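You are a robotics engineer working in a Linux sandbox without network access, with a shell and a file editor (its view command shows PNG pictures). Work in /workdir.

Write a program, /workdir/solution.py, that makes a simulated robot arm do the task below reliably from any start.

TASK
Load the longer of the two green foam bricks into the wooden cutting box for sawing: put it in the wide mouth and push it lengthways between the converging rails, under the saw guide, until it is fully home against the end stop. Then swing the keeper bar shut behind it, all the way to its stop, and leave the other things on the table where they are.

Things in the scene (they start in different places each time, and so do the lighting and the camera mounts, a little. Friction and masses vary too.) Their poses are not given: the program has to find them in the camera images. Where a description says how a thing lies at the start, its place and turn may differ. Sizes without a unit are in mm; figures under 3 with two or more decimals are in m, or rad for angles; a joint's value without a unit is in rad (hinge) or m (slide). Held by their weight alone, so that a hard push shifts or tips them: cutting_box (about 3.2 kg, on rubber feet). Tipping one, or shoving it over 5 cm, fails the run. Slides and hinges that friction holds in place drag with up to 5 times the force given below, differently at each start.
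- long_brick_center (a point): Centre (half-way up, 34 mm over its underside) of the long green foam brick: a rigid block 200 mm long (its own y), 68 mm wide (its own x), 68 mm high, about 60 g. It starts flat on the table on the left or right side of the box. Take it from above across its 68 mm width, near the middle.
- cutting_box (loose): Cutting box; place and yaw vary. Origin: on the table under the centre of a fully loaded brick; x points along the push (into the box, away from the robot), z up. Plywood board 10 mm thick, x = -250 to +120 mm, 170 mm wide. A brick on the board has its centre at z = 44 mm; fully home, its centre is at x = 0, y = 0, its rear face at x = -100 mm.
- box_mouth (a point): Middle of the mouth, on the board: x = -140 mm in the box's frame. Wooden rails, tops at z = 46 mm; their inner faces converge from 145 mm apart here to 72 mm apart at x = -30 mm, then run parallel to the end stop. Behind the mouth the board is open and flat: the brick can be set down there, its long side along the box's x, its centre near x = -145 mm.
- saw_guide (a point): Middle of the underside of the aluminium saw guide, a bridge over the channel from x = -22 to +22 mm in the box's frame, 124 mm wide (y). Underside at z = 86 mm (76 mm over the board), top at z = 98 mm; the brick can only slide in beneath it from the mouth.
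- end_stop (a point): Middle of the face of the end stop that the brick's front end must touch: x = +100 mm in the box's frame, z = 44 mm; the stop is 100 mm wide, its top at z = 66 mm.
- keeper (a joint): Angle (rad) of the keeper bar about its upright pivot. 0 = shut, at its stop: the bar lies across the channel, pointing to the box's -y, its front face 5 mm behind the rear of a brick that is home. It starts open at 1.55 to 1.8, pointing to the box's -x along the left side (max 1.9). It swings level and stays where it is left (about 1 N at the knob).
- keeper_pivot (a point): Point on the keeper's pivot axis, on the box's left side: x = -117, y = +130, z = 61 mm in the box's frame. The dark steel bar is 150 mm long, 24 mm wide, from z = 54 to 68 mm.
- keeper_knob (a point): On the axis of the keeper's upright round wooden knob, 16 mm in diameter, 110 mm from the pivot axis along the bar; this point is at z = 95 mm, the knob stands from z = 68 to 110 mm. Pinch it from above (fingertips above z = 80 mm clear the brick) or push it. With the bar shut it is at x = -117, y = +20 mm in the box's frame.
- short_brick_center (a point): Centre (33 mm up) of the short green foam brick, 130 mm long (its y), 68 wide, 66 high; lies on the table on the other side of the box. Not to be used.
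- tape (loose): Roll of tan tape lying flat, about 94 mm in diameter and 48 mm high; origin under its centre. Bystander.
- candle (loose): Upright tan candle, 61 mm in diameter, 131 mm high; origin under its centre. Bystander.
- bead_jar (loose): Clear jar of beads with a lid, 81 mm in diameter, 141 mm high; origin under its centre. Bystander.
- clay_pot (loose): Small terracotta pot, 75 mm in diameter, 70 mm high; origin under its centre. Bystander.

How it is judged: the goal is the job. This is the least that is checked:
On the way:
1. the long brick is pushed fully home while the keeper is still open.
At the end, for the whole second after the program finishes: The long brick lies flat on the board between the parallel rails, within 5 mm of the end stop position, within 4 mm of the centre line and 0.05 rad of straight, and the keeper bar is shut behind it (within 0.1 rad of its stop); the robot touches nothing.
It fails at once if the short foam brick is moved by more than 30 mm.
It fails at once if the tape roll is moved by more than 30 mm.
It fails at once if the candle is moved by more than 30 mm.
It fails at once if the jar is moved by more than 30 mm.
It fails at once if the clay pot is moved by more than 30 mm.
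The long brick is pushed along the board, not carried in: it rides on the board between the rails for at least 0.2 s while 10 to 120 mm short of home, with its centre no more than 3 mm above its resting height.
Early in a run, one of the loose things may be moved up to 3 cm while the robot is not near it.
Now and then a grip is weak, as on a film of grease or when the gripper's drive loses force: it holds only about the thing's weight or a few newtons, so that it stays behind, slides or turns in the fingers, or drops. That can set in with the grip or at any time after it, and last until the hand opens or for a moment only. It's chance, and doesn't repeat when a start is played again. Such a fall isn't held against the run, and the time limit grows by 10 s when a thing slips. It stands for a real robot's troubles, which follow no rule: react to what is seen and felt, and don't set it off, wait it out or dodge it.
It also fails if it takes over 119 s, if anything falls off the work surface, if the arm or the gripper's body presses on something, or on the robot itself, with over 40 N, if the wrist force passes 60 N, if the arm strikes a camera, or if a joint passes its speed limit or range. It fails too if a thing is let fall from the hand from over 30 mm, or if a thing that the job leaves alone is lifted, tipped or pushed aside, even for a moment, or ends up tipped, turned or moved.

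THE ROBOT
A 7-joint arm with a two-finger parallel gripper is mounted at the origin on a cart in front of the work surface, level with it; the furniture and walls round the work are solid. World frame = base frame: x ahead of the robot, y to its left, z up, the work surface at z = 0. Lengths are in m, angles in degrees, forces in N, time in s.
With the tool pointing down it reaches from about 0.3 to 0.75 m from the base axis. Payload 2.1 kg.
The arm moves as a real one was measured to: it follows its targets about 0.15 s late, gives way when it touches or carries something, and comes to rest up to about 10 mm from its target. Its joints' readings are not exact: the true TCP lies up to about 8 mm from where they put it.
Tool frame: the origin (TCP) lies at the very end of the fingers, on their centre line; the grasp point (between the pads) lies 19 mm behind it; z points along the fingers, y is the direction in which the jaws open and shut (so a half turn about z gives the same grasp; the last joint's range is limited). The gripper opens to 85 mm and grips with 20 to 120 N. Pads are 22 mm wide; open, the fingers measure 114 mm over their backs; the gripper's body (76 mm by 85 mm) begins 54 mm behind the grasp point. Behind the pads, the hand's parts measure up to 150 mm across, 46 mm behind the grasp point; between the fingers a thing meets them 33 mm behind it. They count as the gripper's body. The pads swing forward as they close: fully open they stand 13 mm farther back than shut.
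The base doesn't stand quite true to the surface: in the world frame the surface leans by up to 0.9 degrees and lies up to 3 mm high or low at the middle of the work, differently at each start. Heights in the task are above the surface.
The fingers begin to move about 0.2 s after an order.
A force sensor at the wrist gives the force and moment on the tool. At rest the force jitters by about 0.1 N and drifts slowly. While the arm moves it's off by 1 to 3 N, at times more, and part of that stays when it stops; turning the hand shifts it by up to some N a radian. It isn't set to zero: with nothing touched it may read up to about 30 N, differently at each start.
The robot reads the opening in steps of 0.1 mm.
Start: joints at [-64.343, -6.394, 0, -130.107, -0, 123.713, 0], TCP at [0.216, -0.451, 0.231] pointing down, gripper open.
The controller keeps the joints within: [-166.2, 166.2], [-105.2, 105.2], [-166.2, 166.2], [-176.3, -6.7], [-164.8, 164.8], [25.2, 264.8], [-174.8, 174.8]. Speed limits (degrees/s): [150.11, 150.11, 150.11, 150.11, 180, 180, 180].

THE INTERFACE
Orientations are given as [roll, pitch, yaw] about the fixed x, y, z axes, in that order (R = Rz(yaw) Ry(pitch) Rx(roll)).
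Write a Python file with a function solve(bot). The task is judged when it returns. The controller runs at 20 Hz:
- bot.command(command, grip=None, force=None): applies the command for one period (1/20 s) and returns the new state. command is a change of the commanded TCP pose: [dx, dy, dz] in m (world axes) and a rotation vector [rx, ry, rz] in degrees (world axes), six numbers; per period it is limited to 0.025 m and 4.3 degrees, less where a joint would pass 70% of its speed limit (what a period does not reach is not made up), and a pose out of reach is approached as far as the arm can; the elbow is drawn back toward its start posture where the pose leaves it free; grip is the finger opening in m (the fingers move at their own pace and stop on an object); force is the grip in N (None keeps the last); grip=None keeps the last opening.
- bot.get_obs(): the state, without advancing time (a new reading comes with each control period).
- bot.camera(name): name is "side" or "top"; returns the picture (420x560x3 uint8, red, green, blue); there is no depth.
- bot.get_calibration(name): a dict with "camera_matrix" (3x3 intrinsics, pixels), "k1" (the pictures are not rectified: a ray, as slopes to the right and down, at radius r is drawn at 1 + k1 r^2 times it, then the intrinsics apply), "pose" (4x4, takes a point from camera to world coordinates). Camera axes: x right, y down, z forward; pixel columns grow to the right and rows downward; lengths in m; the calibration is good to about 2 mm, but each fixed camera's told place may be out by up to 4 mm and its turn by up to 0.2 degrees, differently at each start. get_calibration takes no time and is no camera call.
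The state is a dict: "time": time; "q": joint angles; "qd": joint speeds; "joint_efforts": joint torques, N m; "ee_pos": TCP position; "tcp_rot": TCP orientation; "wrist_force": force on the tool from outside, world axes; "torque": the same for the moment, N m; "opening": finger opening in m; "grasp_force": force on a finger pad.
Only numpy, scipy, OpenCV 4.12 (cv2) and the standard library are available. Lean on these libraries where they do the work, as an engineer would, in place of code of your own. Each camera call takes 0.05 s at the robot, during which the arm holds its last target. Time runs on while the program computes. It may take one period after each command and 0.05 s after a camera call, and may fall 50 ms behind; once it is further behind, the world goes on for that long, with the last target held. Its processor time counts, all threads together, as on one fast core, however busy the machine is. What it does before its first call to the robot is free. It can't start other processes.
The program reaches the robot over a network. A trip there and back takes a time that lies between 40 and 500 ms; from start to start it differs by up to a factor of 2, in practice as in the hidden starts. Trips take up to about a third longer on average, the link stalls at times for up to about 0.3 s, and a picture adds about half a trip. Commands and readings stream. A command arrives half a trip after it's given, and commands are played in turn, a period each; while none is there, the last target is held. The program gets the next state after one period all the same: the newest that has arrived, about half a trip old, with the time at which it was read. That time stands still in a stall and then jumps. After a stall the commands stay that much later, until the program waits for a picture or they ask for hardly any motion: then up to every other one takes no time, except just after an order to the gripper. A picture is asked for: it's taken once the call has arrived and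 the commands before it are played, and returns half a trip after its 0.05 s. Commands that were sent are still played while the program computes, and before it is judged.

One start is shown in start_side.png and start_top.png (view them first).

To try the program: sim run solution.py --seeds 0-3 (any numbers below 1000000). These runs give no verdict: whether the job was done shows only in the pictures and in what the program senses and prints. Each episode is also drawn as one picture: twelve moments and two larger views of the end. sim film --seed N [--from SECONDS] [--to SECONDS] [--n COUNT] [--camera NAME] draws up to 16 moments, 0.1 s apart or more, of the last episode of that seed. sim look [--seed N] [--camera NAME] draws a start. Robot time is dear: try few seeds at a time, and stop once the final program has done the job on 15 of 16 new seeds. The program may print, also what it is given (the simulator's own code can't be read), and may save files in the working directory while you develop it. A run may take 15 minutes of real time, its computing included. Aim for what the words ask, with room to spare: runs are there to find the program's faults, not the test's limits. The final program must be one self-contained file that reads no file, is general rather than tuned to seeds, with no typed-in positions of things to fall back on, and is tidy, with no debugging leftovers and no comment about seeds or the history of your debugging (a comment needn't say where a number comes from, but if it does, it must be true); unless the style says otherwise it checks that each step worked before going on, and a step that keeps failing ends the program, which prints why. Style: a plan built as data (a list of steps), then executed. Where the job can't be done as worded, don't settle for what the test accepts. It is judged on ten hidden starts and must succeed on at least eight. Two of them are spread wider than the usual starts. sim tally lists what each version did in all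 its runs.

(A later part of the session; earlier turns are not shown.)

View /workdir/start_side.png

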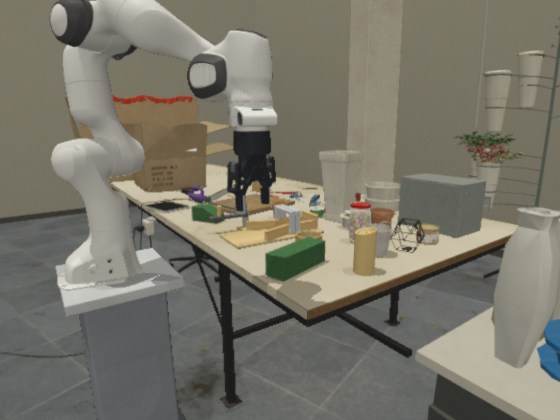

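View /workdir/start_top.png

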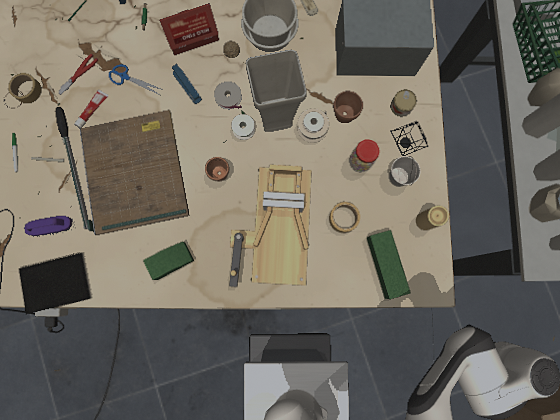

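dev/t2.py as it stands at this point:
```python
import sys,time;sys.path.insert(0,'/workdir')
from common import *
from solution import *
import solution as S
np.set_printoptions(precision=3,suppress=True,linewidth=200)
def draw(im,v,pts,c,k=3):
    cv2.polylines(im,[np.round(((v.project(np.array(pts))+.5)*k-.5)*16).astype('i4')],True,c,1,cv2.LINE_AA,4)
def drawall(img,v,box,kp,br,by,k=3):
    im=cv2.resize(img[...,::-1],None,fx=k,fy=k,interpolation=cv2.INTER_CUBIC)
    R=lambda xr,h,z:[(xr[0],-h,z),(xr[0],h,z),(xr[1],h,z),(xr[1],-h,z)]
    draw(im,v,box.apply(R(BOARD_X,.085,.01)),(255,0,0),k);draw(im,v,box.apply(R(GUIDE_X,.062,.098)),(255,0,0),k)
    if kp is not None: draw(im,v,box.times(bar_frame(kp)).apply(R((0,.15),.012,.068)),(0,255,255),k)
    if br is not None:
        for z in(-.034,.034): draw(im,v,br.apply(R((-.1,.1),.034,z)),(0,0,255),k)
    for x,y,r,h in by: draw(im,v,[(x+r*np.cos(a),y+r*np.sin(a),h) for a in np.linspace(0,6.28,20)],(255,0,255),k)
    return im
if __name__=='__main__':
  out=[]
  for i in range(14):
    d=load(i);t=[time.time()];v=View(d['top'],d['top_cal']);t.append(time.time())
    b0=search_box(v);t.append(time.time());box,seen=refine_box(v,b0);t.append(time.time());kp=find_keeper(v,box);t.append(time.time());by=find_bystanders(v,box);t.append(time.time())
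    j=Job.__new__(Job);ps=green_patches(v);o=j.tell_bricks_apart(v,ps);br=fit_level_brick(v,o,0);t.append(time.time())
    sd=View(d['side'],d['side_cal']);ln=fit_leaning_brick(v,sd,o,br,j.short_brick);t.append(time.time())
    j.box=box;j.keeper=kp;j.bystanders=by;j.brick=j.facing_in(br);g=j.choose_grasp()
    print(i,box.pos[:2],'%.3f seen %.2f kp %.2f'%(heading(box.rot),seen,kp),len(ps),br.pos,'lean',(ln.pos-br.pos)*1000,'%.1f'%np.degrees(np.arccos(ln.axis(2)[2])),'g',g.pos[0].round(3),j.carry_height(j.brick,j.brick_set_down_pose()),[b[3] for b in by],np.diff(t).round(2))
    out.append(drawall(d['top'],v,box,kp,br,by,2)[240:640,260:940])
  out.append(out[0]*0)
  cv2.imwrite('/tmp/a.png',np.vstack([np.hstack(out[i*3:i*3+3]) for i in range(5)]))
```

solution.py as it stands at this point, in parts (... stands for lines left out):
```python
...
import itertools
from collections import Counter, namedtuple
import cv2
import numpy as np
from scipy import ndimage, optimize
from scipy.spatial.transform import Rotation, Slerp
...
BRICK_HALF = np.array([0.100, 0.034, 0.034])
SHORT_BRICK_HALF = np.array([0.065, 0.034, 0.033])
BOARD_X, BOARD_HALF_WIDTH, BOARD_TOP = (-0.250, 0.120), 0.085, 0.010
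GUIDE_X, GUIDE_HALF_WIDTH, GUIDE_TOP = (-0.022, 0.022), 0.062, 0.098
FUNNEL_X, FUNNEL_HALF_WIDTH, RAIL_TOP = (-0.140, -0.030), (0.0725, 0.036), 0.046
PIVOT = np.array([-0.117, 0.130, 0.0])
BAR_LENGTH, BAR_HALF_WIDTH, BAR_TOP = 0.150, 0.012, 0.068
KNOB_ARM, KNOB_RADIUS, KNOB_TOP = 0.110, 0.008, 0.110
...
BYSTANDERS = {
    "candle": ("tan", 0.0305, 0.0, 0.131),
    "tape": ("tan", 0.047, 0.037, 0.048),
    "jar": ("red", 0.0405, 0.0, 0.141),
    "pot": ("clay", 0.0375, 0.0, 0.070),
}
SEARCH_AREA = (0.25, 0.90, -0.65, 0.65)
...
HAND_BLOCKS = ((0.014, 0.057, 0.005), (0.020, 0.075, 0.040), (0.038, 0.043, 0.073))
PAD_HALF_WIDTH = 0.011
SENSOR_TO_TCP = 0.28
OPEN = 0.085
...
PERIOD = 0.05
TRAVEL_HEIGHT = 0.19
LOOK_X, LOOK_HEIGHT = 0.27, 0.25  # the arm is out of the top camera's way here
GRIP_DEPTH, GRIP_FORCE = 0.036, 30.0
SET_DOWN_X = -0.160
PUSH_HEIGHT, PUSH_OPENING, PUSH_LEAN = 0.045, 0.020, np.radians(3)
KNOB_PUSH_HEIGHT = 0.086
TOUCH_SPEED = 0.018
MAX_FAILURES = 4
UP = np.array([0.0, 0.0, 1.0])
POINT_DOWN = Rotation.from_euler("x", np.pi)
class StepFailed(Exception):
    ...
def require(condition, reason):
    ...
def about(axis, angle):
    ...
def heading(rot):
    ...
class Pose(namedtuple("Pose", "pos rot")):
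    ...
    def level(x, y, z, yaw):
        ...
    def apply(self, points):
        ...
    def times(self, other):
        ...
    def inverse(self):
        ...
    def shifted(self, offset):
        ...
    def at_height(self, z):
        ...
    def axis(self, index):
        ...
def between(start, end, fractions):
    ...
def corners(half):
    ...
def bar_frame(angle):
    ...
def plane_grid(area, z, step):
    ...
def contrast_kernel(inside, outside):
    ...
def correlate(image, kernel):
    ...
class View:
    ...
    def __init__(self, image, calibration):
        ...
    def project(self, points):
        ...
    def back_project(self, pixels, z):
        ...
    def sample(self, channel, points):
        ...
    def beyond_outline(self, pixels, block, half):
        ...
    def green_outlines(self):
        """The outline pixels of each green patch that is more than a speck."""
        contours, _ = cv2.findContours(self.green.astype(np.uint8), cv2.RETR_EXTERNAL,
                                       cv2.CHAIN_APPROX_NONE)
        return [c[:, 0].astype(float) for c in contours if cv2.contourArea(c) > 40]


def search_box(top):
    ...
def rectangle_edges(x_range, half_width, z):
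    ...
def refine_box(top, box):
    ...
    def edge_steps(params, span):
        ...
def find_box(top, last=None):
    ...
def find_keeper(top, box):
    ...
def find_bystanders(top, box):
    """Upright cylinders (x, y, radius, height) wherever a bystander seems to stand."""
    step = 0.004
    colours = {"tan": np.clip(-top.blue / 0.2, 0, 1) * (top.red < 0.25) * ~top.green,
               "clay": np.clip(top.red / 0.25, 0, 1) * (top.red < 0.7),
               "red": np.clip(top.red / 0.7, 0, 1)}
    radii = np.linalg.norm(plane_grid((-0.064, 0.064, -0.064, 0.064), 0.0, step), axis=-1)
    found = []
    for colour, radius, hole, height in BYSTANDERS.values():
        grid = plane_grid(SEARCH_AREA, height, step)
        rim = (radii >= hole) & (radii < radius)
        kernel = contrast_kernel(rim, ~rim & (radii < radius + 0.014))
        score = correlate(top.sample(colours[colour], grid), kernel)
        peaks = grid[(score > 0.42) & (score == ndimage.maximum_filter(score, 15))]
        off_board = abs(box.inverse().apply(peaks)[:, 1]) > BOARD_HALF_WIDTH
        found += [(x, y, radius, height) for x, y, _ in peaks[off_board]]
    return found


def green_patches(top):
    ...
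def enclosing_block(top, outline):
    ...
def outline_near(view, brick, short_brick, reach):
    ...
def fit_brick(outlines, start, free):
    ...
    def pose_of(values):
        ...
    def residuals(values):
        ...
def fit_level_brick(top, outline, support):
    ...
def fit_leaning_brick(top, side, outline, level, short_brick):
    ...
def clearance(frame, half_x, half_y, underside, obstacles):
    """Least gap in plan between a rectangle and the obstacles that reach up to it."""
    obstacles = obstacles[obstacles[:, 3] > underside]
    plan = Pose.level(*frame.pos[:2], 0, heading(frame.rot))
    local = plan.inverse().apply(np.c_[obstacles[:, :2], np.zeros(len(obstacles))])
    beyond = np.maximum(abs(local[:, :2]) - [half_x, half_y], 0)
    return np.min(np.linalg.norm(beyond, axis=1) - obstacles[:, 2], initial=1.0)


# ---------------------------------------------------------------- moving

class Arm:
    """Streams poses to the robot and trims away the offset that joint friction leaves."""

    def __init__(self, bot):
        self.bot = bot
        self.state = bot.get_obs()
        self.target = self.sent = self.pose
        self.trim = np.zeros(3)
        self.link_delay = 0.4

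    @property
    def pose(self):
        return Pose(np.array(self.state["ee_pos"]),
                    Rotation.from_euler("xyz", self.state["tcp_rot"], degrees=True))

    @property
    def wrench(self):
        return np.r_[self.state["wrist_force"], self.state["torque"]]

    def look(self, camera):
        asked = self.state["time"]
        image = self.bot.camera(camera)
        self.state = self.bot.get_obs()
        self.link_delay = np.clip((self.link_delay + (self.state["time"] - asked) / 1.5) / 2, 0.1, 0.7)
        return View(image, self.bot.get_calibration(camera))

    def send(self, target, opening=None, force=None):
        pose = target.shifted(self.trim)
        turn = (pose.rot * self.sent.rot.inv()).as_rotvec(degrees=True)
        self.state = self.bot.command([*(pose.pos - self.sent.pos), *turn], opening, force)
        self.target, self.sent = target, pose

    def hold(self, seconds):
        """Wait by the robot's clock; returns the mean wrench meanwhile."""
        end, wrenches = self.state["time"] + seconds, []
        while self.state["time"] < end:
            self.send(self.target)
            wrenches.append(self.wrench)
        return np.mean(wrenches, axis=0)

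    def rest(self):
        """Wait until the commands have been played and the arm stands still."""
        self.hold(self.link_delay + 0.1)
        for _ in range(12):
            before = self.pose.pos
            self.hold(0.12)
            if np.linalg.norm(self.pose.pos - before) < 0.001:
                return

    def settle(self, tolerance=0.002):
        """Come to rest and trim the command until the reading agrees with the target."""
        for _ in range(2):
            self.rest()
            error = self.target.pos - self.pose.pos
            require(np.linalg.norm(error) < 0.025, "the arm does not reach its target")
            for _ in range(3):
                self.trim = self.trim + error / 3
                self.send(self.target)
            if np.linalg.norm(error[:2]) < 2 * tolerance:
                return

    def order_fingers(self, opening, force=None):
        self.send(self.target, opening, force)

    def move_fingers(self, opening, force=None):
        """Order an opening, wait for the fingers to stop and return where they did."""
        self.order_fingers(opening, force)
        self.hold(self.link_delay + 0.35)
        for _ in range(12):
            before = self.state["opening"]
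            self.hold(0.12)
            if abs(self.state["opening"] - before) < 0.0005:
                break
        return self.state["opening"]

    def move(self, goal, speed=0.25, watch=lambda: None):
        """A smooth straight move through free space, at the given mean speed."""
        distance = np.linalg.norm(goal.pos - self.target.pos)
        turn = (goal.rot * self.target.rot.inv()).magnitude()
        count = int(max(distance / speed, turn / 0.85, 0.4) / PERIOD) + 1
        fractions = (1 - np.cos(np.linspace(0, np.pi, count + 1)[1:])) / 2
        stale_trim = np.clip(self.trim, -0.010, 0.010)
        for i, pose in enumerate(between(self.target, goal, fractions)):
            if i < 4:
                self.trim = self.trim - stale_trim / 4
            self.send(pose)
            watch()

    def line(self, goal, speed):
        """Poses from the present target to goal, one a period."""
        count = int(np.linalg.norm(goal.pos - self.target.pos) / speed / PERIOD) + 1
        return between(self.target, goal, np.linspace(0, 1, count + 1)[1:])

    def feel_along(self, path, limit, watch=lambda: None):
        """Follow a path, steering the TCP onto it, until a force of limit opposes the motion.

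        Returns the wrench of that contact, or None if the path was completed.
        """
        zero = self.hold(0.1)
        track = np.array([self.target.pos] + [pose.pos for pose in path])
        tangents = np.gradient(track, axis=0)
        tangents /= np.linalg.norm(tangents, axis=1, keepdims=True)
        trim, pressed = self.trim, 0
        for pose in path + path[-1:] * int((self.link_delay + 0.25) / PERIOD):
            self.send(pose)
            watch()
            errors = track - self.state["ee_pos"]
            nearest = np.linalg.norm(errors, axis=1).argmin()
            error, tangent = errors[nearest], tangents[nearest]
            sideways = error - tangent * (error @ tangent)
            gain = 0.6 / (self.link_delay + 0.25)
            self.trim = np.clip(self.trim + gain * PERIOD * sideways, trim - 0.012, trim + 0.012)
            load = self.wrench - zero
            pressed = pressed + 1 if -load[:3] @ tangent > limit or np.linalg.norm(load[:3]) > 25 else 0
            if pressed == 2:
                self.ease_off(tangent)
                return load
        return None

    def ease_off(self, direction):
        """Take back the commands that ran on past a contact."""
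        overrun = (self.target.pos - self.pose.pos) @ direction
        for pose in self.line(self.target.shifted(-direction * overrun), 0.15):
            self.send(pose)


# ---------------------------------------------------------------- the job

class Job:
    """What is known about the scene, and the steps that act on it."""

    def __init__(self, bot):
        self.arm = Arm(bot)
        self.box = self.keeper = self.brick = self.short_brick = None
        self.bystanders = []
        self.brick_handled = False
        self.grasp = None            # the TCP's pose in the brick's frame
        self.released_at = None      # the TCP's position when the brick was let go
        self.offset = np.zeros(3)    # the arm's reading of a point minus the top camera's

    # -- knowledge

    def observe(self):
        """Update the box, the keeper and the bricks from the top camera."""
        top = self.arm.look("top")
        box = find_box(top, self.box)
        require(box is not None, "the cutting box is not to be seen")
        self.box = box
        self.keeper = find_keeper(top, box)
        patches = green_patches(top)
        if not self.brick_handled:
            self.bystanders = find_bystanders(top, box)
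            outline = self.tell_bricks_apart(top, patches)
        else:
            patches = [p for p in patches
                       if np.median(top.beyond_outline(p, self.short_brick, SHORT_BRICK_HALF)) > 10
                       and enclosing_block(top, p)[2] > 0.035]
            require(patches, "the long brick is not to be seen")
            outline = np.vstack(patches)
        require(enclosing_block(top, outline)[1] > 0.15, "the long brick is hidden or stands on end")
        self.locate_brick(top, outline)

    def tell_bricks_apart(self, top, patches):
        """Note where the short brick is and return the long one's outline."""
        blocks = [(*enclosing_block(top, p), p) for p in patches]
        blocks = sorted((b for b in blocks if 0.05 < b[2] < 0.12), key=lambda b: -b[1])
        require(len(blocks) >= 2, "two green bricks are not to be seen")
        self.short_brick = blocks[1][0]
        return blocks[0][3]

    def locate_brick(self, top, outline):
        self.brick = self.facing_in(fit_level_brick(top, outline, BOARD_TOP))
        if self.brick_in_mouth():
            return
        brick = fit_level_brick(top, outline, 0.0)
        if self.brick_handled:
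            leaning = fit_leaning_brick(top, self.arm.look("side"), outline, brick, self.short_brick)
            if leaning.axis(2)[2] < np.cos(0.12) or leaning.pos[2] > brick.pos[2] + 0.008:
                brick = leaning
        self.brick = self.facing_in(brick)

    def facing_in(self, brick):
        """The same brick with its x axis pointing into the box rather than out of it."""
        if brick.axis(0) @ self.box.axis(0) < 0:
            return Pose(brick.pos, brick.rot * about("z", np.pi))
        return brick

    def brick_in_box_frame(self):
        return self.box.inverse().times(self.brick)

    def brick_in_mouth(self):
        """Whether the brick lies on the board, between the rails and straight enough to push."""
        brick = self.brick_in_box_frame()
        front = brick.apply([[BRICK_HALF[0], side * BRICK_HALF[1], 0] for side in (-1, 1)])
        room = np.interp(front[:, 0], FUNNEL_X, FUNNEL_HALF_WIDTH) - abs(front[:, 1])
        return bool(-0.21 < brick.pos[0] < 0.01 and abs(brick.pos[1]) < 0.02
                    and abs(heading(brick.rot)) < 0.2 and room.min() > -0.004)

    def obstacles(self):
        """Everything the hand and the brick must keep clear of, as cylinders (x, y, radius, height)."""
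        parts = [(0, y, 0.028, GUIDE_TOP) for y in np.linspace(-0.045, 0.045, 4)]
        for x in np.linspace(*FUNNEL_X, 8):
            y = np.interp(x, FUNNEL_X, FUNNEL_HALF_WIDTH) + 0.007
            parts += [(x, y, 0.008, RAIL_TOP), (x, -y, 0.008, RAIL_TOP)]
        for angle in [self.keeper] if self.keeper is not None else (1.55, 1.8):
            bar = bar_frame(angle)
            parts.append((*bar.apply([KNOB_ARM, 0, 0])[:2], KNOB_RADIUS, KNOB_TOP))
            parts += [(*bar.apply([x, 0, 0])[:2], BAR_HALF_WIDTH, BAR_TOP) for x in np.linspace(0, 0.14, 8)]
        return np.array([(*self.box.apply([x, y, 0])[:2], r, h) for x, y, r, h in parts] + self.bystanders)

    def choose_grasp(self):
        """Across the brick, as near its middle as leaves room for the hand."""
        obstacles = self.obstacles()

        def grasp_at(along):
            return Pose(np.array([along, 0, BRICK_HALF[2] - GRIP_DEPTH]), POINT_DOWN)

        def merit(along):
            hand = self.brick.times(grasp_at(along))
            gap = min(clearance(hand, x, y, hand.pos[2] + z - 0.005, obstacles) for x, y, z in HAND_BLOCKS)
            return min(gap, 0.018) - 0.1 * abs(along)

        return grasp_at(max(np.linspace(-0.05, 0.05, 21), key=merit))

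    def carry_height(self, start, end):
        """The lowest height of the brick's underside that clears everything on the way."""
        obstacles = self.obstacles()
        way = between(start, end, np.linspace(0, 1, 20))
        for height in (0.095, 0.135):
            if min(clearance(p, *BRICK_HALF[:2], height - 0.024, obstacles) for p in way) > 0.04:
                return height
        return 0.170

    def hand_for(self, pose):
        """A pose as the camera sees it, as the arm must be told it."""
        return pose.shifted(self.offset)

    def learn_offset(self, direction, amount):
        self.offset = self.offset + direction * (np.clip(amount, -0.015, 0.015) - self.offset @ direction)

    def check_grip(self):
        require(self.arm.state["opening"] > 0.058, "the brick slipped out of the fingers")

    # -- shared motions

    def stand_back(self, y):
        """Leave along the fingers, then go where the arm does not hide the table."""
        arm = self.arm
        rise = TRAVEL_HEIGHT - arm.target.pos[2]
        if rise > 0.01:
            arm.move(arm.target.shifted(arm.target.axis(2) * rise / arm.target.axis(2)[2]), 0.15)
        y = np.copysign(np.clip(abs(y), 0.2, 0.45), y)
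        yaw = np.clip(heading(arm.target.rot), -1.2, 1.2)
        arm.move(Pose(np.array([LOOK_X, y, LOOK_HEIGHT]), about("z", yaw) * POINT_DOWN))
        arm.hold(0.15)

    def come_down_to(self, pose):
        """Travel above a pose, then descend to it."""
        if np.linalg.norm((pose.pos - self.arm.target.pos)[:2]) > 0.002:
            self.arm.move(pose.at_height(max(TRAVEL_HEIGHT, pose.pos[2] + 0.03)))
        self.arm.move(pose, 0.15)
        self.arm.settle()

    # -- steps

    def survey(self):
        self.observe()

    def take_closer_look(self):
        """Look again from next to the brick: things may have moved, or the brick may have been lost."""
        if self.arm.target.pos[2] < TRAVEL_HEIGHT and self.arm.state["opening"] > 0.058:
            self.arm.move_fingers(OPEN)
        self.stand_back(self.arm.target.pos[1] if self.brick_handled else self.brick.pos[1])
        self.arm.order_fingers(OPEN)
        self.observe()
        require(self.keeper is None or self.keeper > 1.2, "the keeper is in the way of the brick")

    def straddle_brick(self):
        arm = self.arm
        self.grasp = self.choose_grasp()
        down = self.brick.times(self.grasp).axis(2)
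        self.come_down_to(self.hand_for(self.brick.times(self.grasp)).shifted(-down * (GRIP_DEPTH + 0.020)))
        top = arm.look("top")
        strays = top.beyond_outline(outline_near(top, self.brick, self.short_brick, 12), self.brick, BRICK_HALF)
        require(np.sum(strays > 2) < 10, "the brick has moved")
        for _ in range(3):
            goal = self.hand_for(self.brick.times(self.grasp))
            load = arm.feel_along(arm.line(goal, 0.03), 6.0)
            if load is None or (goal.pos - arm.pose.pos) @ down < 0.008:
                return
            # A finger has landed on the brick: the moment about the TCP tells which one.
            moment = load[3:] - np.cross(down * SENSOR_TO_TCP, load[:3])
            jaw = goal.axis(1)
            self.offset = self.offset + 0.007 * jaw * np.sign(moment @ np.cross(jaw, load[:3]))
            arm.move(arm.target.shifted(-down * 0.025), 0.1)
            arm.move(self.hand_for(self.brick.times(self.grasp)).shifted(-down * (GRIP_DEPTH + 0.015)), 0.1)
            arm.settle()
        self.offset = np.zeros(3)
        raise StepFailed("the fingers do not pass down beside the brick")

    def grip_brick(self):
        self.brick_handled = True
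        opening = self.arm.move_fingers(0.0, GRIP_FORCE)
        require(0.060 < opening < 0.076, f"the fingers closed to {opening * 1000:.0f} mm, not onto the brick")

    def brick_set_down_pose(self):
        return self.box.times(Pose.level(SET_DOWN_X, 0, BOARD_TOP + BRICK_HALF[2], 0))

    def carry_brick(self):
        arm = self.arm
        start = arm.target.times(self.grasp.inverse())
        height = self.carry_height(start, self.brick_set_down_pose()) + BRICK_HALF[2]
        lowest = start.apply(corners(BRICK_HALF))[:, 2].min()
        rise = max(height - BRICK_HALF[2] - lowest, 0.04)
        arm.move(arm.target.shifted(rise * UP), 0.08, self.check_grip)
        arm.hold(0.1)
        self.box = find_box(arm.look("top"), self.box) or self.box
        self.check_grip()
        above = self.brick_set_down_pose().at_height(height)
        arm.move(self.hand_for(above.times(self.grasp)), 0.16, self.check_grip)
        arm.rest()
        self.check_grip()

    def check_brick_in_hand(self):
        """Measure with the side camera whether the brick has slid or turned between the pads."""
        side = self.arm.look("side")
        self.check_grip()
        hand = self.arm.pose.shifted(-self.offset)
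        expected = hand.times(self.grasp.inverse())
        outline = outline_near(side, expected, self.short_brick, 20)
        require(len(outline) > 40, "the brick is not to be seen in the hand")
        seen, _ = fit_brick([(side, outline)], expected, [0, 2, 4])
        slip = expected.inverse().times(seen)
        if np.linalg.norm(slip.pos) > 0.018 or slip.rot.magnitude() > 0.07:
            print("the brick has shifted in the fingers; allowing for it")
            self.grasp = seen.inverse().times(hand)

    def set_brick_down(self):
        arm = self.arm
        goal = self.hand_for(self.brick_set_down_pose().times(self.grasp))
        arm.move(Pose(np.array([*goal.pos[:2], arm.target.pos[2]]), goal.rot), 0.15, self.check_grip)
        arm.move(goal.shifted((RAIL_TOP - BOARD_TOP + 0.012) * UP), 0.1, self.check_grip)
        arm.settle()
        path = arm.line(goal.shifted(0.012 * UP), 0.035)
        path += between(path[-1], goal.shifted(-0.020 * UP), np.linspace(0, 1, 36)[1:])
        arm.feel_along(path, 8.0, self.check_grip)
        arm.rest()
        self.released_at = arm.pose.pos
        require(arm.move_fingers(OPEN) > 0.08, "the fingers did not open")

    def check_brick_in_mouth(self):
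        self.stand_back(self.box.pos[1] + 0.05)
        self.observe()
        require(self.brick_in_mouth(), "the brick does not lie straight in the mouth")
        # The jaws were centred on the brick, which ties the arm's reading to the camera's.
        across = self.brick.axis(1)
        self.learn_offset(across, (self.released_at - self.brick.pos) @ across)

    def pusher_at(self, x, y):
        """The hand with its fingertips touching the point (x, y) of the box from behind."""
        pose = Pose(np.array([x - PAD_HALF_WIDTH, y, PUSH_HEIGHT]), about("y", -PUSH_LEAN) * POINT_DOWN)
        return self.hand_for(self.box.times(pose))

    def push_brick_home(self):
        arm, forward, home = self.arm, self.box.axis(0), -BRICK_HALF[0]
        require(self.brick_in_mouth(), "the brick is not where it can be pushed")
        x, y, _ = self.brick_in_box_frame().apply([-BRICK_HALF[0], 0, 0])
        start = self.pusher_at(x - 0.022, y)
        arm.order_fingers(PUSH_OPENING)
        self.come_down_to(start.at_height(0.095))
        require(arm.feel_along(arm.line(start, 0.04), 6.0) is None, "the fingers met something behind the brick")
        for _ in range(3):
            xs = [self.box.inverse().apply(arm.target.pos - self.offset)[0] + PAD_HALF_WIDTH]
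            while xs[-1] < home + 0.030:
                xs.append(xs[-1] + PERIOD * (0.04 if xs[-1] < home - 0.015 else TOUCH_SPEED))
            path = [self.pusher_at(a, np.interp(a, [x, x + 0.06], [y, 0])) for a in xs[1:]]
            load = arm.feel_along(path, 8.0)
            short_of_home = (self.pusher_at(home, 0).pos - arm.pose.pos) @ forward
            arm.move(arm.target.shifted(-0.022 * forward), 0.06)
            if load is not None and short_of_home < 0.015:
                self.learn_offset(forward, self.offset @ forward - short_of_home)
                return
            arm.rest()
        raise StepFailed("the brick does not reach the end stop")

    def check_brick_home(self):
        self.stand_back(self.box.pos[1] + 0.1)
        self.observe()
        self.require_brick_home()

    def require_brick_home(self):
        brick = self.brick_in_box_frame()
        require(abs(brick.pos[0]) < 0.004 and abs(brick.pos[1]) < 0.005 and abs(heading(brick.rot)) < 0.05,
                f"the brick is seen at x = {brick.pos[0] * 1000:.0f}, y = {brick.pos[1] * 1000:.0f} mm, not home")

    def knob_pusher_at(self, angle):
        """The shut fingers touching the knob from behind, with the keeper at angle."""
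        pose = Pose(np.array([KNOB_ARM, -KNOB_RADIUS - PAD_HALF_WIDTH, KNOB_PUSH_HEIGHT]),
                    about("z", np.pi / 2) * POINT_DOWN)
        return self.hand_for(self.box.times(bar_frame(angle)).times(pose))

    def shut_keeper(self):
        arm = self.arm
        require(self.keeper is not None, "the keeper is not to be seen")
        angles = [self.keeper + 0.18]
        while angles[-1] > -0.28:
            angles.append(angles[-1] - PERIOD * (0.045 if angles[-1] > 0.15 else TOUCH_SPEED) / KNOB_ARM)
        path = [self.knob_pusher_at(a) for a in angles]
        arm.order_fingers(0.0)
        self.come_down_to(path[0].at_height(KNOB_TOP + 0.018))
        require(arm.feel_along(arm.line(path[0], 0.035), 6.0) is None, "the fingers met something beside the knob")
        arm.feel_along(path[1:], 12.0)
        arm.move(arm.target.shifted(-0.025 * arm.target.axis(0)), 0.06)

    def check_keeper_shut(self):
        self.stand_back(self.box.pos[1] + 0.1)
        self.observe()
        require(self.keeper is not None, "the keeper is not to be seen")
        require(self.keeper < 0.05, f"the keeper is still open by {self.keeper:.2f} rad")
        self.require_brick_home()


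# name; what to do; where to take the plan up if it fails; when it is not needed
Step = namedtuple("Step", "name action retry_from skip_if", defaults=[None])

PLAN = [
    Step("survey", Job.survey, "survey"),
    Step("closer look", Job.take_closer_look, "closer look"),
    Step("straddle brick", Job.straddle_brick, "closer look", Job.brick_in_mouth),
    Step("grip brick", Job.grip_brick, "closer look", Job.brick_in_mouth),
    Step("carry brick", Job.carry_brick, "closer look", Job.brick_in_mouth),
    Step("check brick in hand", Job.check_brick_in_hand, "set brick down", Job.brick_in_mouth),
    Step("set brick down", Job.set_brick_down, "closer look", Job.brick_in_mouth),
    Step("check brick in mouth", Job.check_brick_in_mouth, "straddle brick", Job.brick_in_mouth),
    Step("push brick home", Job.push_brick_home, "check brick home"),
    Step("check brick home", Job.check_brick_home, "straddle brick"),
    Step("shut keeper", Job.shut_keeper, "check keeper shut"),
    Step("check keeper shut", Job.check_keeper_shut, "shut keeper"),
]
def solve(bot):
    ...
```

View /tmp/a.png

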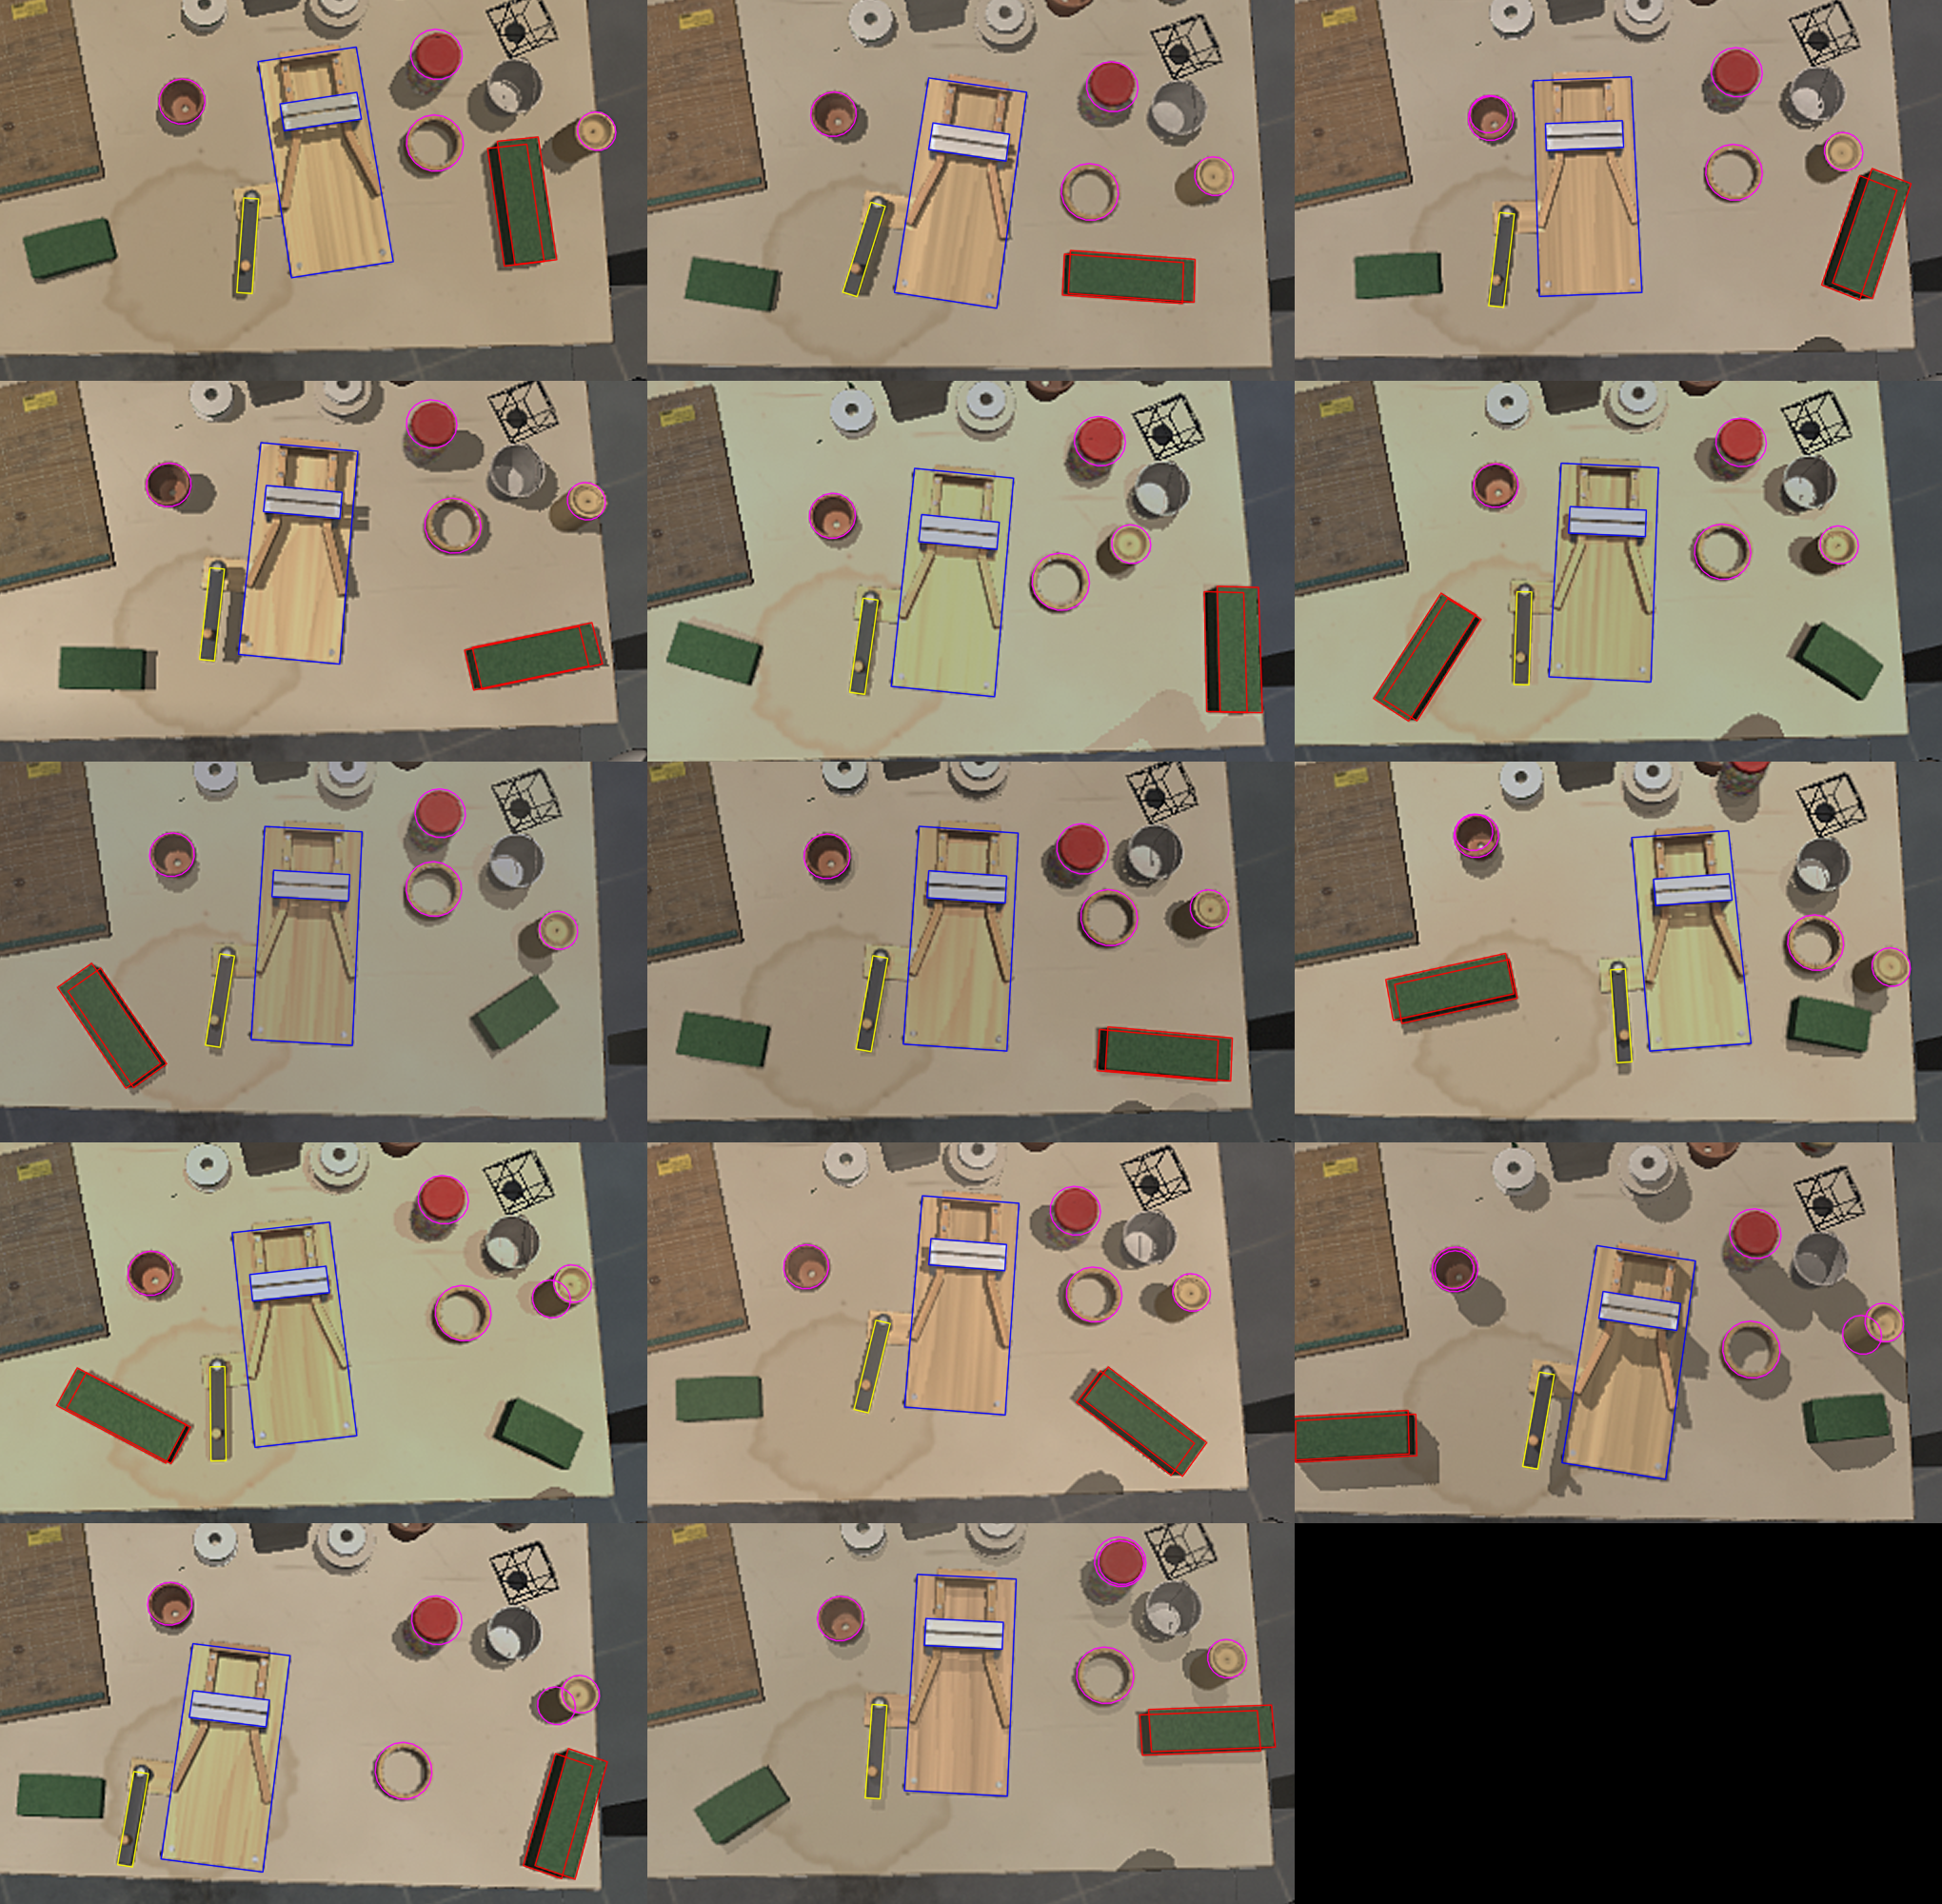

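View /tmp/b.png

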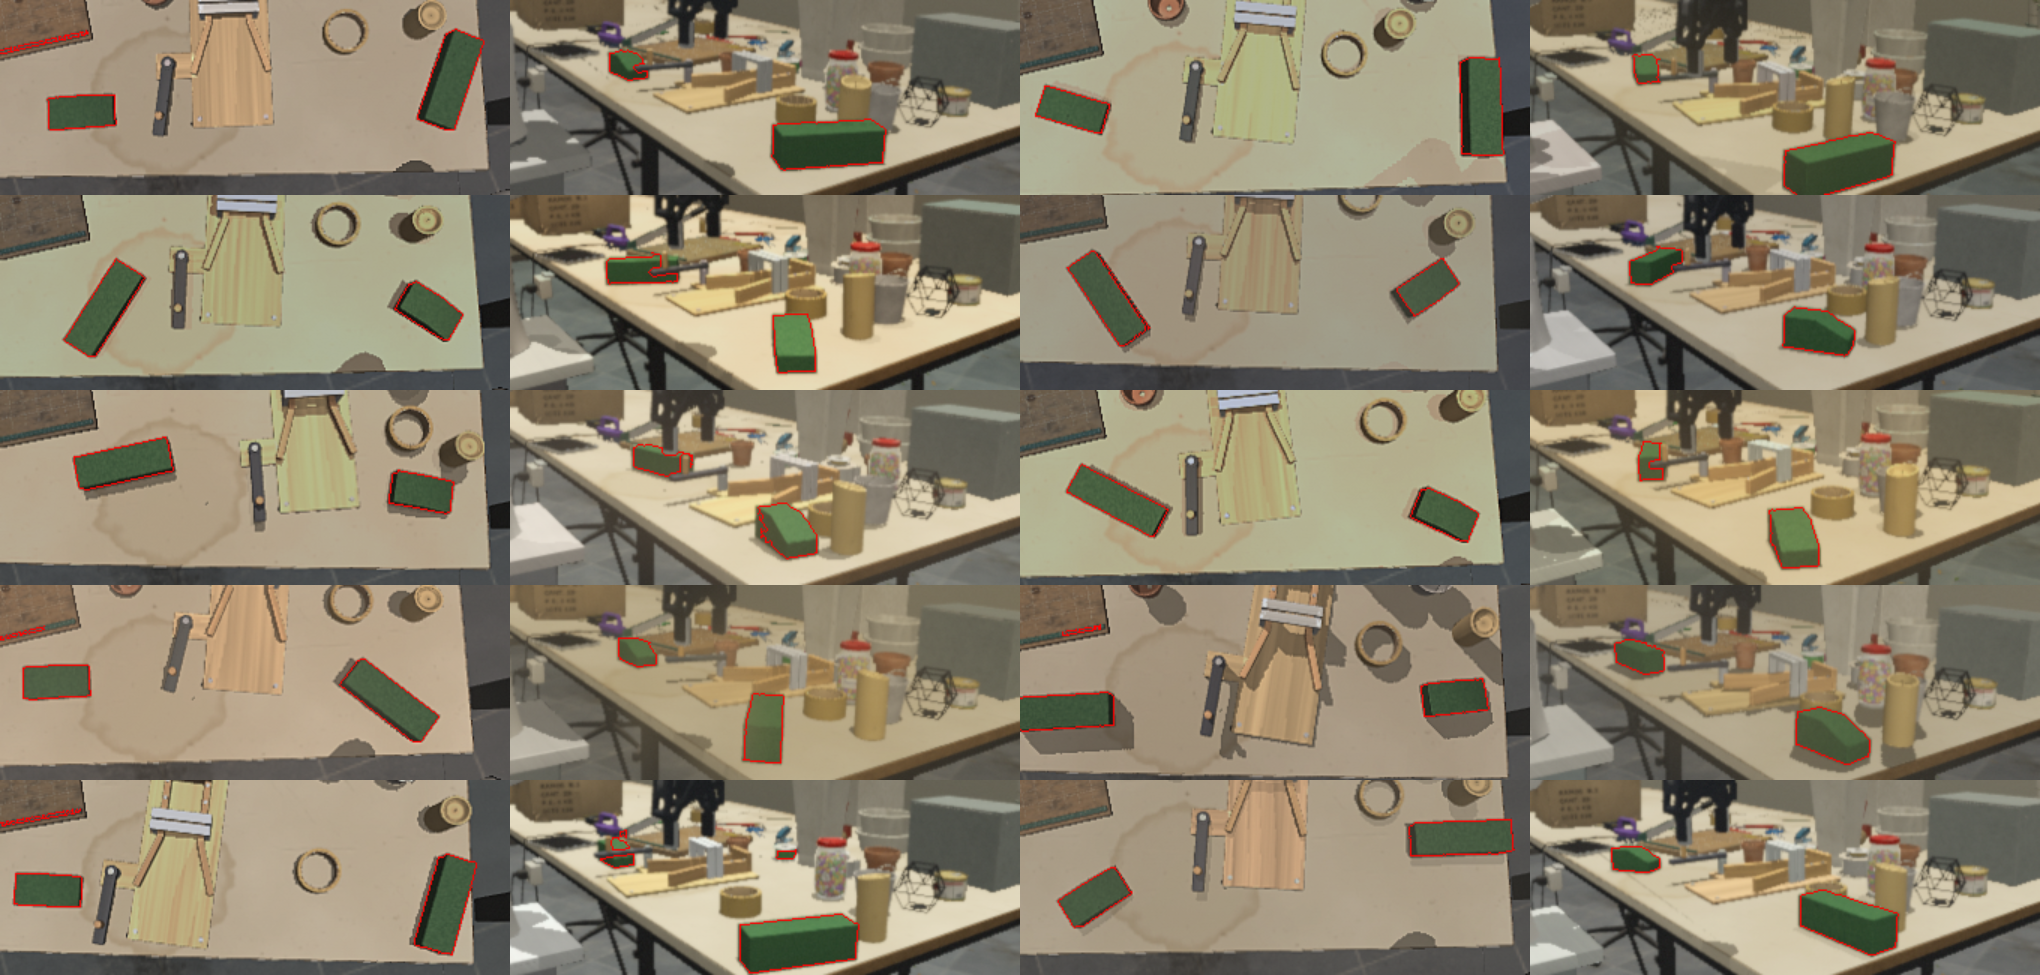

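```bash
cd /workdir; python3 - <<'E'
s=open('solution.py').read()
s=s.replace('''        """The outline pixels of each green patch that is more than a speck."""
        contours, _ = cv2.findContours(self.green.astype(np.uint8), cv2.RETR_EXTERNAL,
                                       cv2.CHAIN_APPROX_NONE)
''','''        """The outline pixels of each green patch that is more than a speck or a thin strip."""
        mask = cv2.morphologyEx(self.green.astype(np.uint8), cv2.MORPH_OPEN,
                                cv2.getStructuringElement(cv2.MORPH_ELLIPSE, (5, 5)))
        contours, _ = cv2.findContours(mask, cv2.RETR_EXTERNAL, cv2.CHAIN_APPROX_NONE)
''')
s=s.replace('''        peaks = grid[(score > 0.42) & (score == ndimage.maximum_filter(score, 15))]
''','''        if colour == "tan":  # the same colour from top to foot, so the foot must show as well
            foot = correlate(top.sample(colours[colour], grid - height * UP), kernel)
            score = np.minimum(score, foot + 0.2)
        peaks = grid[(score > 0.4) & (score == ndimage.maximum_filter(score, 15))]
''')
s=s.replace('''        return self.box.times(Pose.level(SET_DOWN_X, 0, BOARD_TOP + BRICK_HALF[2], 0))
''','''        """In the mouth, and farther back if the fingers would else open against the rails."""
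        x = min(SET_DOWN_X, FUNNEL_X[0] + 0.010 - self.grasp.pos[0])
        return self.box.times(Pose.level(x, 0, BOARD_TOP + BRICK_HALF[2], 0))
''')
open('solution.py','w').write(s)
E
cd dev; sed -i 's/g=j.choose_grasp()/g=j.grasp=j.choose_grasp()/' t2.py; python3 t2.py | cut -c1-190
cat > tail.py <<'E'

# ---- development logging (appended to a copy of the solution)
import pickle, time as _t
_solve=solve
def solve(bot):
    np.set_printoptions(precision=1,suppress=True,linewidth=200)
    LOG=[];IM=[];cur=['']
    send0=Arm.send
    def send(self,t,*a,**k):
        send0(self,t,*a,**k);s=self.state
        LOG.append((cur[0],s['time'],t.pos,self.trim,s['ee_pos'],s['tcp_rot'],s['wrist_force'],s['torque'],s['opening'],s['grasp_force'],s['q']))
    Arm.send=send
    v0=View.__init__
    def vi(self,im,cal): v0(self,im,cal);IM.append((cur[0],LOG[-1][1] if LOG else 0,im,cal))
    View.__init__=vi
    f0=Arm.feel_along
    def fa(self,path,*a,**k):
        e0=(self.pose.pos-self.target.pos)*1e3
        r=f0(self,path,*a,**k);print('     feel: start err',e0,'end-goal',(self.pose.pos-path[-1].pos)*1e3,'load',None if r is None else r[:3]);return r
    Arm.feel_along=fa
    def wrap(st):
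        def act(job):
            cur[0]=st.name
            try: st.action(job)
            finally:
                m=''
                if st.name in('survey','closer look','check brick in mouth','check brick home','check keeper shut') and job.brick is not None:
                    b=job.brick_in_box_frame();m='box %s %.1f brick/box %s yaw %.1f tilt %.0f keeper %s off %s'%(job.box.pos[:2]*1e3,np.degrees(heading(job.box.rot)),b.pos*1e3,np.degrees(heading(b.rot)),np.degrees(np.arccos(min(1,b.axis(2)[2]))),job.keeper and round(job.keeper,2),job.offset*1e3)
                if st.name=='grip brick': m='open %.1f along %.0f link %.2f'%(job.arm.state['opening']*1e3,job.grasp.pos[0]*1e3,job.arm.link_delay)
                print('  %.1f %s %s'%(job.arm.state['time'],st.name,m))
        return st._replace(action=act)
    PLAN[:]=[wrap(s) for s in PLAN]
    globals().get('inject',lambda *a:0)(bot,cur)
    try: _solve(bot)
    finally:
        n='/workdir/data/run_%d.pkl'%(_t.time()*1000%1e8);pickle.dump((LOG,IM),open(n,'wb'));print(n)
E
cat > /workdir/dev/go.sh <<'E'
cd /workdir; cat solution.py dev/tail.py $2 > dev/logged.py; sim run dev/logged.py --seeds $1
E
bash go.sh 1-2
```

```text
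0 [ 0.691 -0.017] 0.135 seen 0.86 kp 1.79 2 [ 0.547 -0.347  0.034] lean [ 2.301 -1.11  -2.841] 3.7 g 0.0 0.135 [0.131, 0.048, 0.141, 0.07] [0.01 0.48 0.05 0.03 0.13 0.01 0.2 ]
1 [0.674 0.001] -0.148 seen 0.90 kp 1.71 2 [ 0.463 -0.258  0.034] lean [ 0.174 -0.153 -2.976] 1.5 g 0.0 0.135 [0.131, 0.048, 0.141, 0.07] [0.01 0.47 0.06 0.03 0.13 0.01 0.15]
2 [0.664 0.04 ] 0.026 seen 0.88 kp 1.71 2 [ 0.504 -0.423  0.034] lean [ 0.826 -1.912 -5.556] 3.6 g 0.0 0.17 [0.131, 0.048, 0.141, 0.07] [0.01 0.48 0.05 0.03 0.13 0.01 0.2 ]
3 [0.691 0.016] -0.125 seen 0.87 kp 1.57 2 [ 0.432 -0.353  0.034] lean [-0.876  0.183 -4.156] 1.2 g 0.0 0.135 [0.131, 0.048, 0.141, 0.07] [0.01 0.54 0.06 0.03 0.16 0.01 0.2 ]
4 [ 0.664 -0.005] -0.130 seen 0.89 kp 1.60 2 [ 0.466 -0.448  0.034] lean [1.262 0.794 3.241] 5.1 g 0.0 0.17 [0.131, 0.048, 0.141, 0.07] [0.01 0.48 0.05 0.03 0.13 0.01 0.15]
5 [ 0.666 -0.002] -0.069 seen 0.91 kp 1.54 2 [0.456 0.297 0.034] lean [ 0.509 -1.381  5.994] 3.7 g 0.0 0.135 [0.131, 0.048, 0.141, 0.07] [0.01 0.47 0.05 0.03 0.13 0.01 0.13]
6 [ 0.684 -0.002] -0.035 seen 0.89 kp 1.66 2 [0.453 0.322 0.034] lean [1.948 1.187 6.557] 6.9 g 0.0 0.135 [0.131, 0.048, 0.141, 0.07] [0.01 0.48 0.05 0.03 0.13 0.01 0.19]
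7 [ 0.677 -0.031] -0.083 seen 0.90 kp 1.67 2 [ 0.41  -0.347  0.034] lean [ 0.092 -0.337 -4.746] 2.2 g 0.0 0.135 [0.131, 0.048, 0.141, 0.07] [0.01 0.48 0.06 0.03 0.13 0.01 0.19]
8 [ 0.69 -0.12] 0.083 seen 0.90 kp 1.58 2 [0.532 0.273 0.034] lean [ 0.115  0.528 -2.408] 2.2 g 0.0 0.135 [0.131, 0.048, 0.07] [0.01 0.47 0.05 0.03 0.13 0.01 0.16]
9 [0.668 0.031] 0.086 seen 0.95 kp 1.66 2 [0.467 0.306 0.034] lean [ 0.359  0.758 -1.712] 2.4 g 0.0 0.135 [0.131, 0.048, 0.141, 0.07] [0.01 0.47 0.05 0.03 0.13 0.01 0.15]
10 [ 0.709 -0.034] -0.107 seen 0.90 kp 1.72 2 [ 0.431 -0.313  0.034] lean [0.271 0.854 2.14 ] 2.0 g 0.0 0.135 [0.131, 0.048, 0.141, 0.07] [0.01 0.47 0.05 0.03 0.14 0.01 0.19]
11 [ 0.632 -0.045] -0.141 seen 0.89 kp 1.58 2 [0.43  0.415 0.034] lean [ 0.156 -0.406 -0.002] 2.3 g 0.0 0.135 [0.131, 0.048, 0.141, 0.07] [0.01 0.47 0.06 0.04 0.14 0.02 0.22]
12 [0.589 0.129] -0.098 seen 0.90 kp 1.59 2 [ 0.437 -0.43   0.034] lean [0.339 0.529 1.848] 5.4 g 0.0 0.135 [0.131, 0.048, 0.141, 0.07] [0.01 0.48 0.06 0.03 0.15 0.01 0.23]
13 [0.697 0.001] -0.073 seen 0.90 kp 1.58 2 [ 0.541 -0.394  0.034] lean [ 0.12   0.624 -0.585] 1.9 g -0.04 0.17 [0.131, 0.048, 0.141, 0.07, 0.07] [0.01 0.49 0.06 0.05 0.14 0.01 0.16]
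seed 1: ran (88.08 s, 1.96 s of it while the program computed)
  peaks (forces smoothed over 0.04 s; joint_speed as a share of its limit): {'wrist_N': 17.04, 'joint_speed': 0.39}
  printed:
      0.3 survey box [691.3 -17.3] 7.7 brick/box [-187.7 -307.2   34. ] yaw -2.6 tilt 0 keeper 1.79 off [0. 0. 0.]
      2.1 closer look box [691.3 -17.3] 7.7 brick/box [-187.7 -307.1   34. ] yaw -2.6 tilt 0 keeper 1.79 off [0. 0. 0.]
      6.1 straddle brick 
    6.1 s, straddle brick: the brick has moved
      9.7 closer look box [691.3 -17.4] 7.7 brick/box [-198.9 -324.1   34. ] yaw -2.7 tilt 0 keeper 1.79 off [0. 0. 0.]
         feel: start err [ 0.2 -1.1 -0.2] end-goal [-2.  -2.7 29.7] load [-1.7 -0.1  6.8]
         feel: start err [ 0.7 -0.4  1.4] end-goal [-5.   1.  29.2] load [-1.8  0.1  7.9]
         feel: start err [ 0.4 -0.1  1.1] end-goal [-1.3  1.2  0.6] load None
      23.1 straddle brick 
      24.0 grip brick open 67.6 along 0 link 0.37
      29.6 carry brick 
    the brick has shifted in the fingers; allowing for it
      30.2 check brick in hand 
         feel: start err [-1.1 -0.4  0.9] end-goal [ 0.8 -0.  17.6] load [-1.9  0.3  8.1]
      38.1 set brick down 
      41.3 check brick in mouth box [691.3 -17.3] 7.7 brick/box [-179.5   -7.3   44. ] yaw 1.9 tilt 0 keeper 1.79 off [ 0.  -7.1  0. ]
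         feel: start err [-2.9 -0.1 -2. ] end-goal [-0.3  0.4  3.3] load None
         feel: start err [-0.3  0.4  3.3] end-goal [-21.9  -2.    0. ] load [-8.5 -0.9  3. ]
      54.2 push brick home 
      57.6 check brick home box [691.6 -17.3] 7.8 brick/box [-0.5  0.6 44. ] yaw 0.2 tilt 0 keeper 1.79 off [ 8.7 -6.   0. ]
         feel: start err [-3.3  0.6 -3.6] end-goal [-1.4 -0.8  5.5] load None
         feel: start err [-1.4 -0.8  5.5] end-goal [-27.7  -3.6  -0.2] load [-12.6   2.    4.2]
      71.5 shut keeper 
      74.5 check keeper shut box [701.8 -16.1] 8.0 brick/box [ 4.1  0.4 44. ] yaw 0.1 tilt 0 keeper 0.0 off [ 8.7 -6.   0. ]
    74.5 s, check keeper shut: the brick is seen at x = 4, y = 0 mm, not home
         feel: start err [-1.8 -2.5 -3.5] end-goal [-1.6  0.5  4.3] load None
         feel: start err [-1.6  0.5  4.3] end-goal [-32.   -3.5   1.7] load [-12.6  -0.7   6.3]
      83.1 shut keeper 
      86.2 check keeper shut box [706.5 -15.2] 8.1 brick/box [ 3.2  0.6 44. ] yaw 0.1 tilt 0 keeper 0.0 off [ 8.7 -6.   0. ]
    done after 86.2 s: the brick is home and the keeper is shut
    /workdir/data/run_24078382.pkl
seed 2: ran (57.28 s, 1.32 s of it while the program computed)
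  peaks (forces smoothed over 0.04 s; joint_speed as a share of its limit): {'wrist_N': 22.46, 'joint_speed': 0.4}
  printed:
      0.3 survey box [690.7  15.6] -7.2 brick/box [-210.3 -398.3   34. ] yaw -73.3 tilt 0 keeper 1.57 off [0. 0. 0.]
      1.9 closer look box [700.3  42.7] -7.2 brick/box [-216.6 -426.4   34. ] yaw -73.3 tilt 0 keeper 1.57 off [0. 0. 0.]
         feel: start err [-0.  -1.5 -0.5] end-goal [-1.7  0.9  4.8] load None
      7.8 straddle brick 
      8.6 grip brick open 67.3 along 0 link 0.29
      14.5 carry brick 
      14.9 check brick in hand 
         feel: start err [ 0.4 -1.3  1.2] end-goal [ 0.3  0.2 30.8] load [-3.   0.5  9.7]
      22.0 set brick down 
      24.8 check brick in mouth box [700.3  42.7] -7.2 brick/box [-154.4    1.2   44. ] yaw -0.7 tilt 0 keeper 1.57 off [-0.2 -1.1  0. ]
         feel: start err [ 0.8 -0.1  1. ] end-goal [-1.6 -0.7  3.8] load None
         feel: start err [-1.6 -0.7  3.8] end-goal [-27.6   2.9   0.5] load [-8.5  0.9  3.7]
      37.1 push brick home 
      40.2 check brick home box [700.3  42.9] -7.1 brick/box [ 1.3  0.6 44. ] yaw 0.1 tilt 0 keeper 1.57 off [ 2.7 -1.5  0. ]
         feel: start err [-3.2 -0.  -3.9] end-goal [-1.  -1.2  4.9] load None
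         feel: start err [-1.  -1.2  4.9] end-goal [-32.6   4.4   3.6] load [-13.5  -0.9   9. ]
      53.0 shut keeper 
      55.8 check keeper shut box [700.3  42.7] -7.1 brick/box [ 0.7  0.8 44. ] yaw 0.1 tilt 0 keeper 0.0 off [ 2.7 -1.5  0. ]
    done after 55.8 s: the brick is home and the keeper is shut
    /workdir/data/run_24049225.pkl
seed 1 drawn, picture: /workdir/pics/film_17_1.png
seed 2 drawn, picture: /workdir/pics/film_17_2.png
2 run
```

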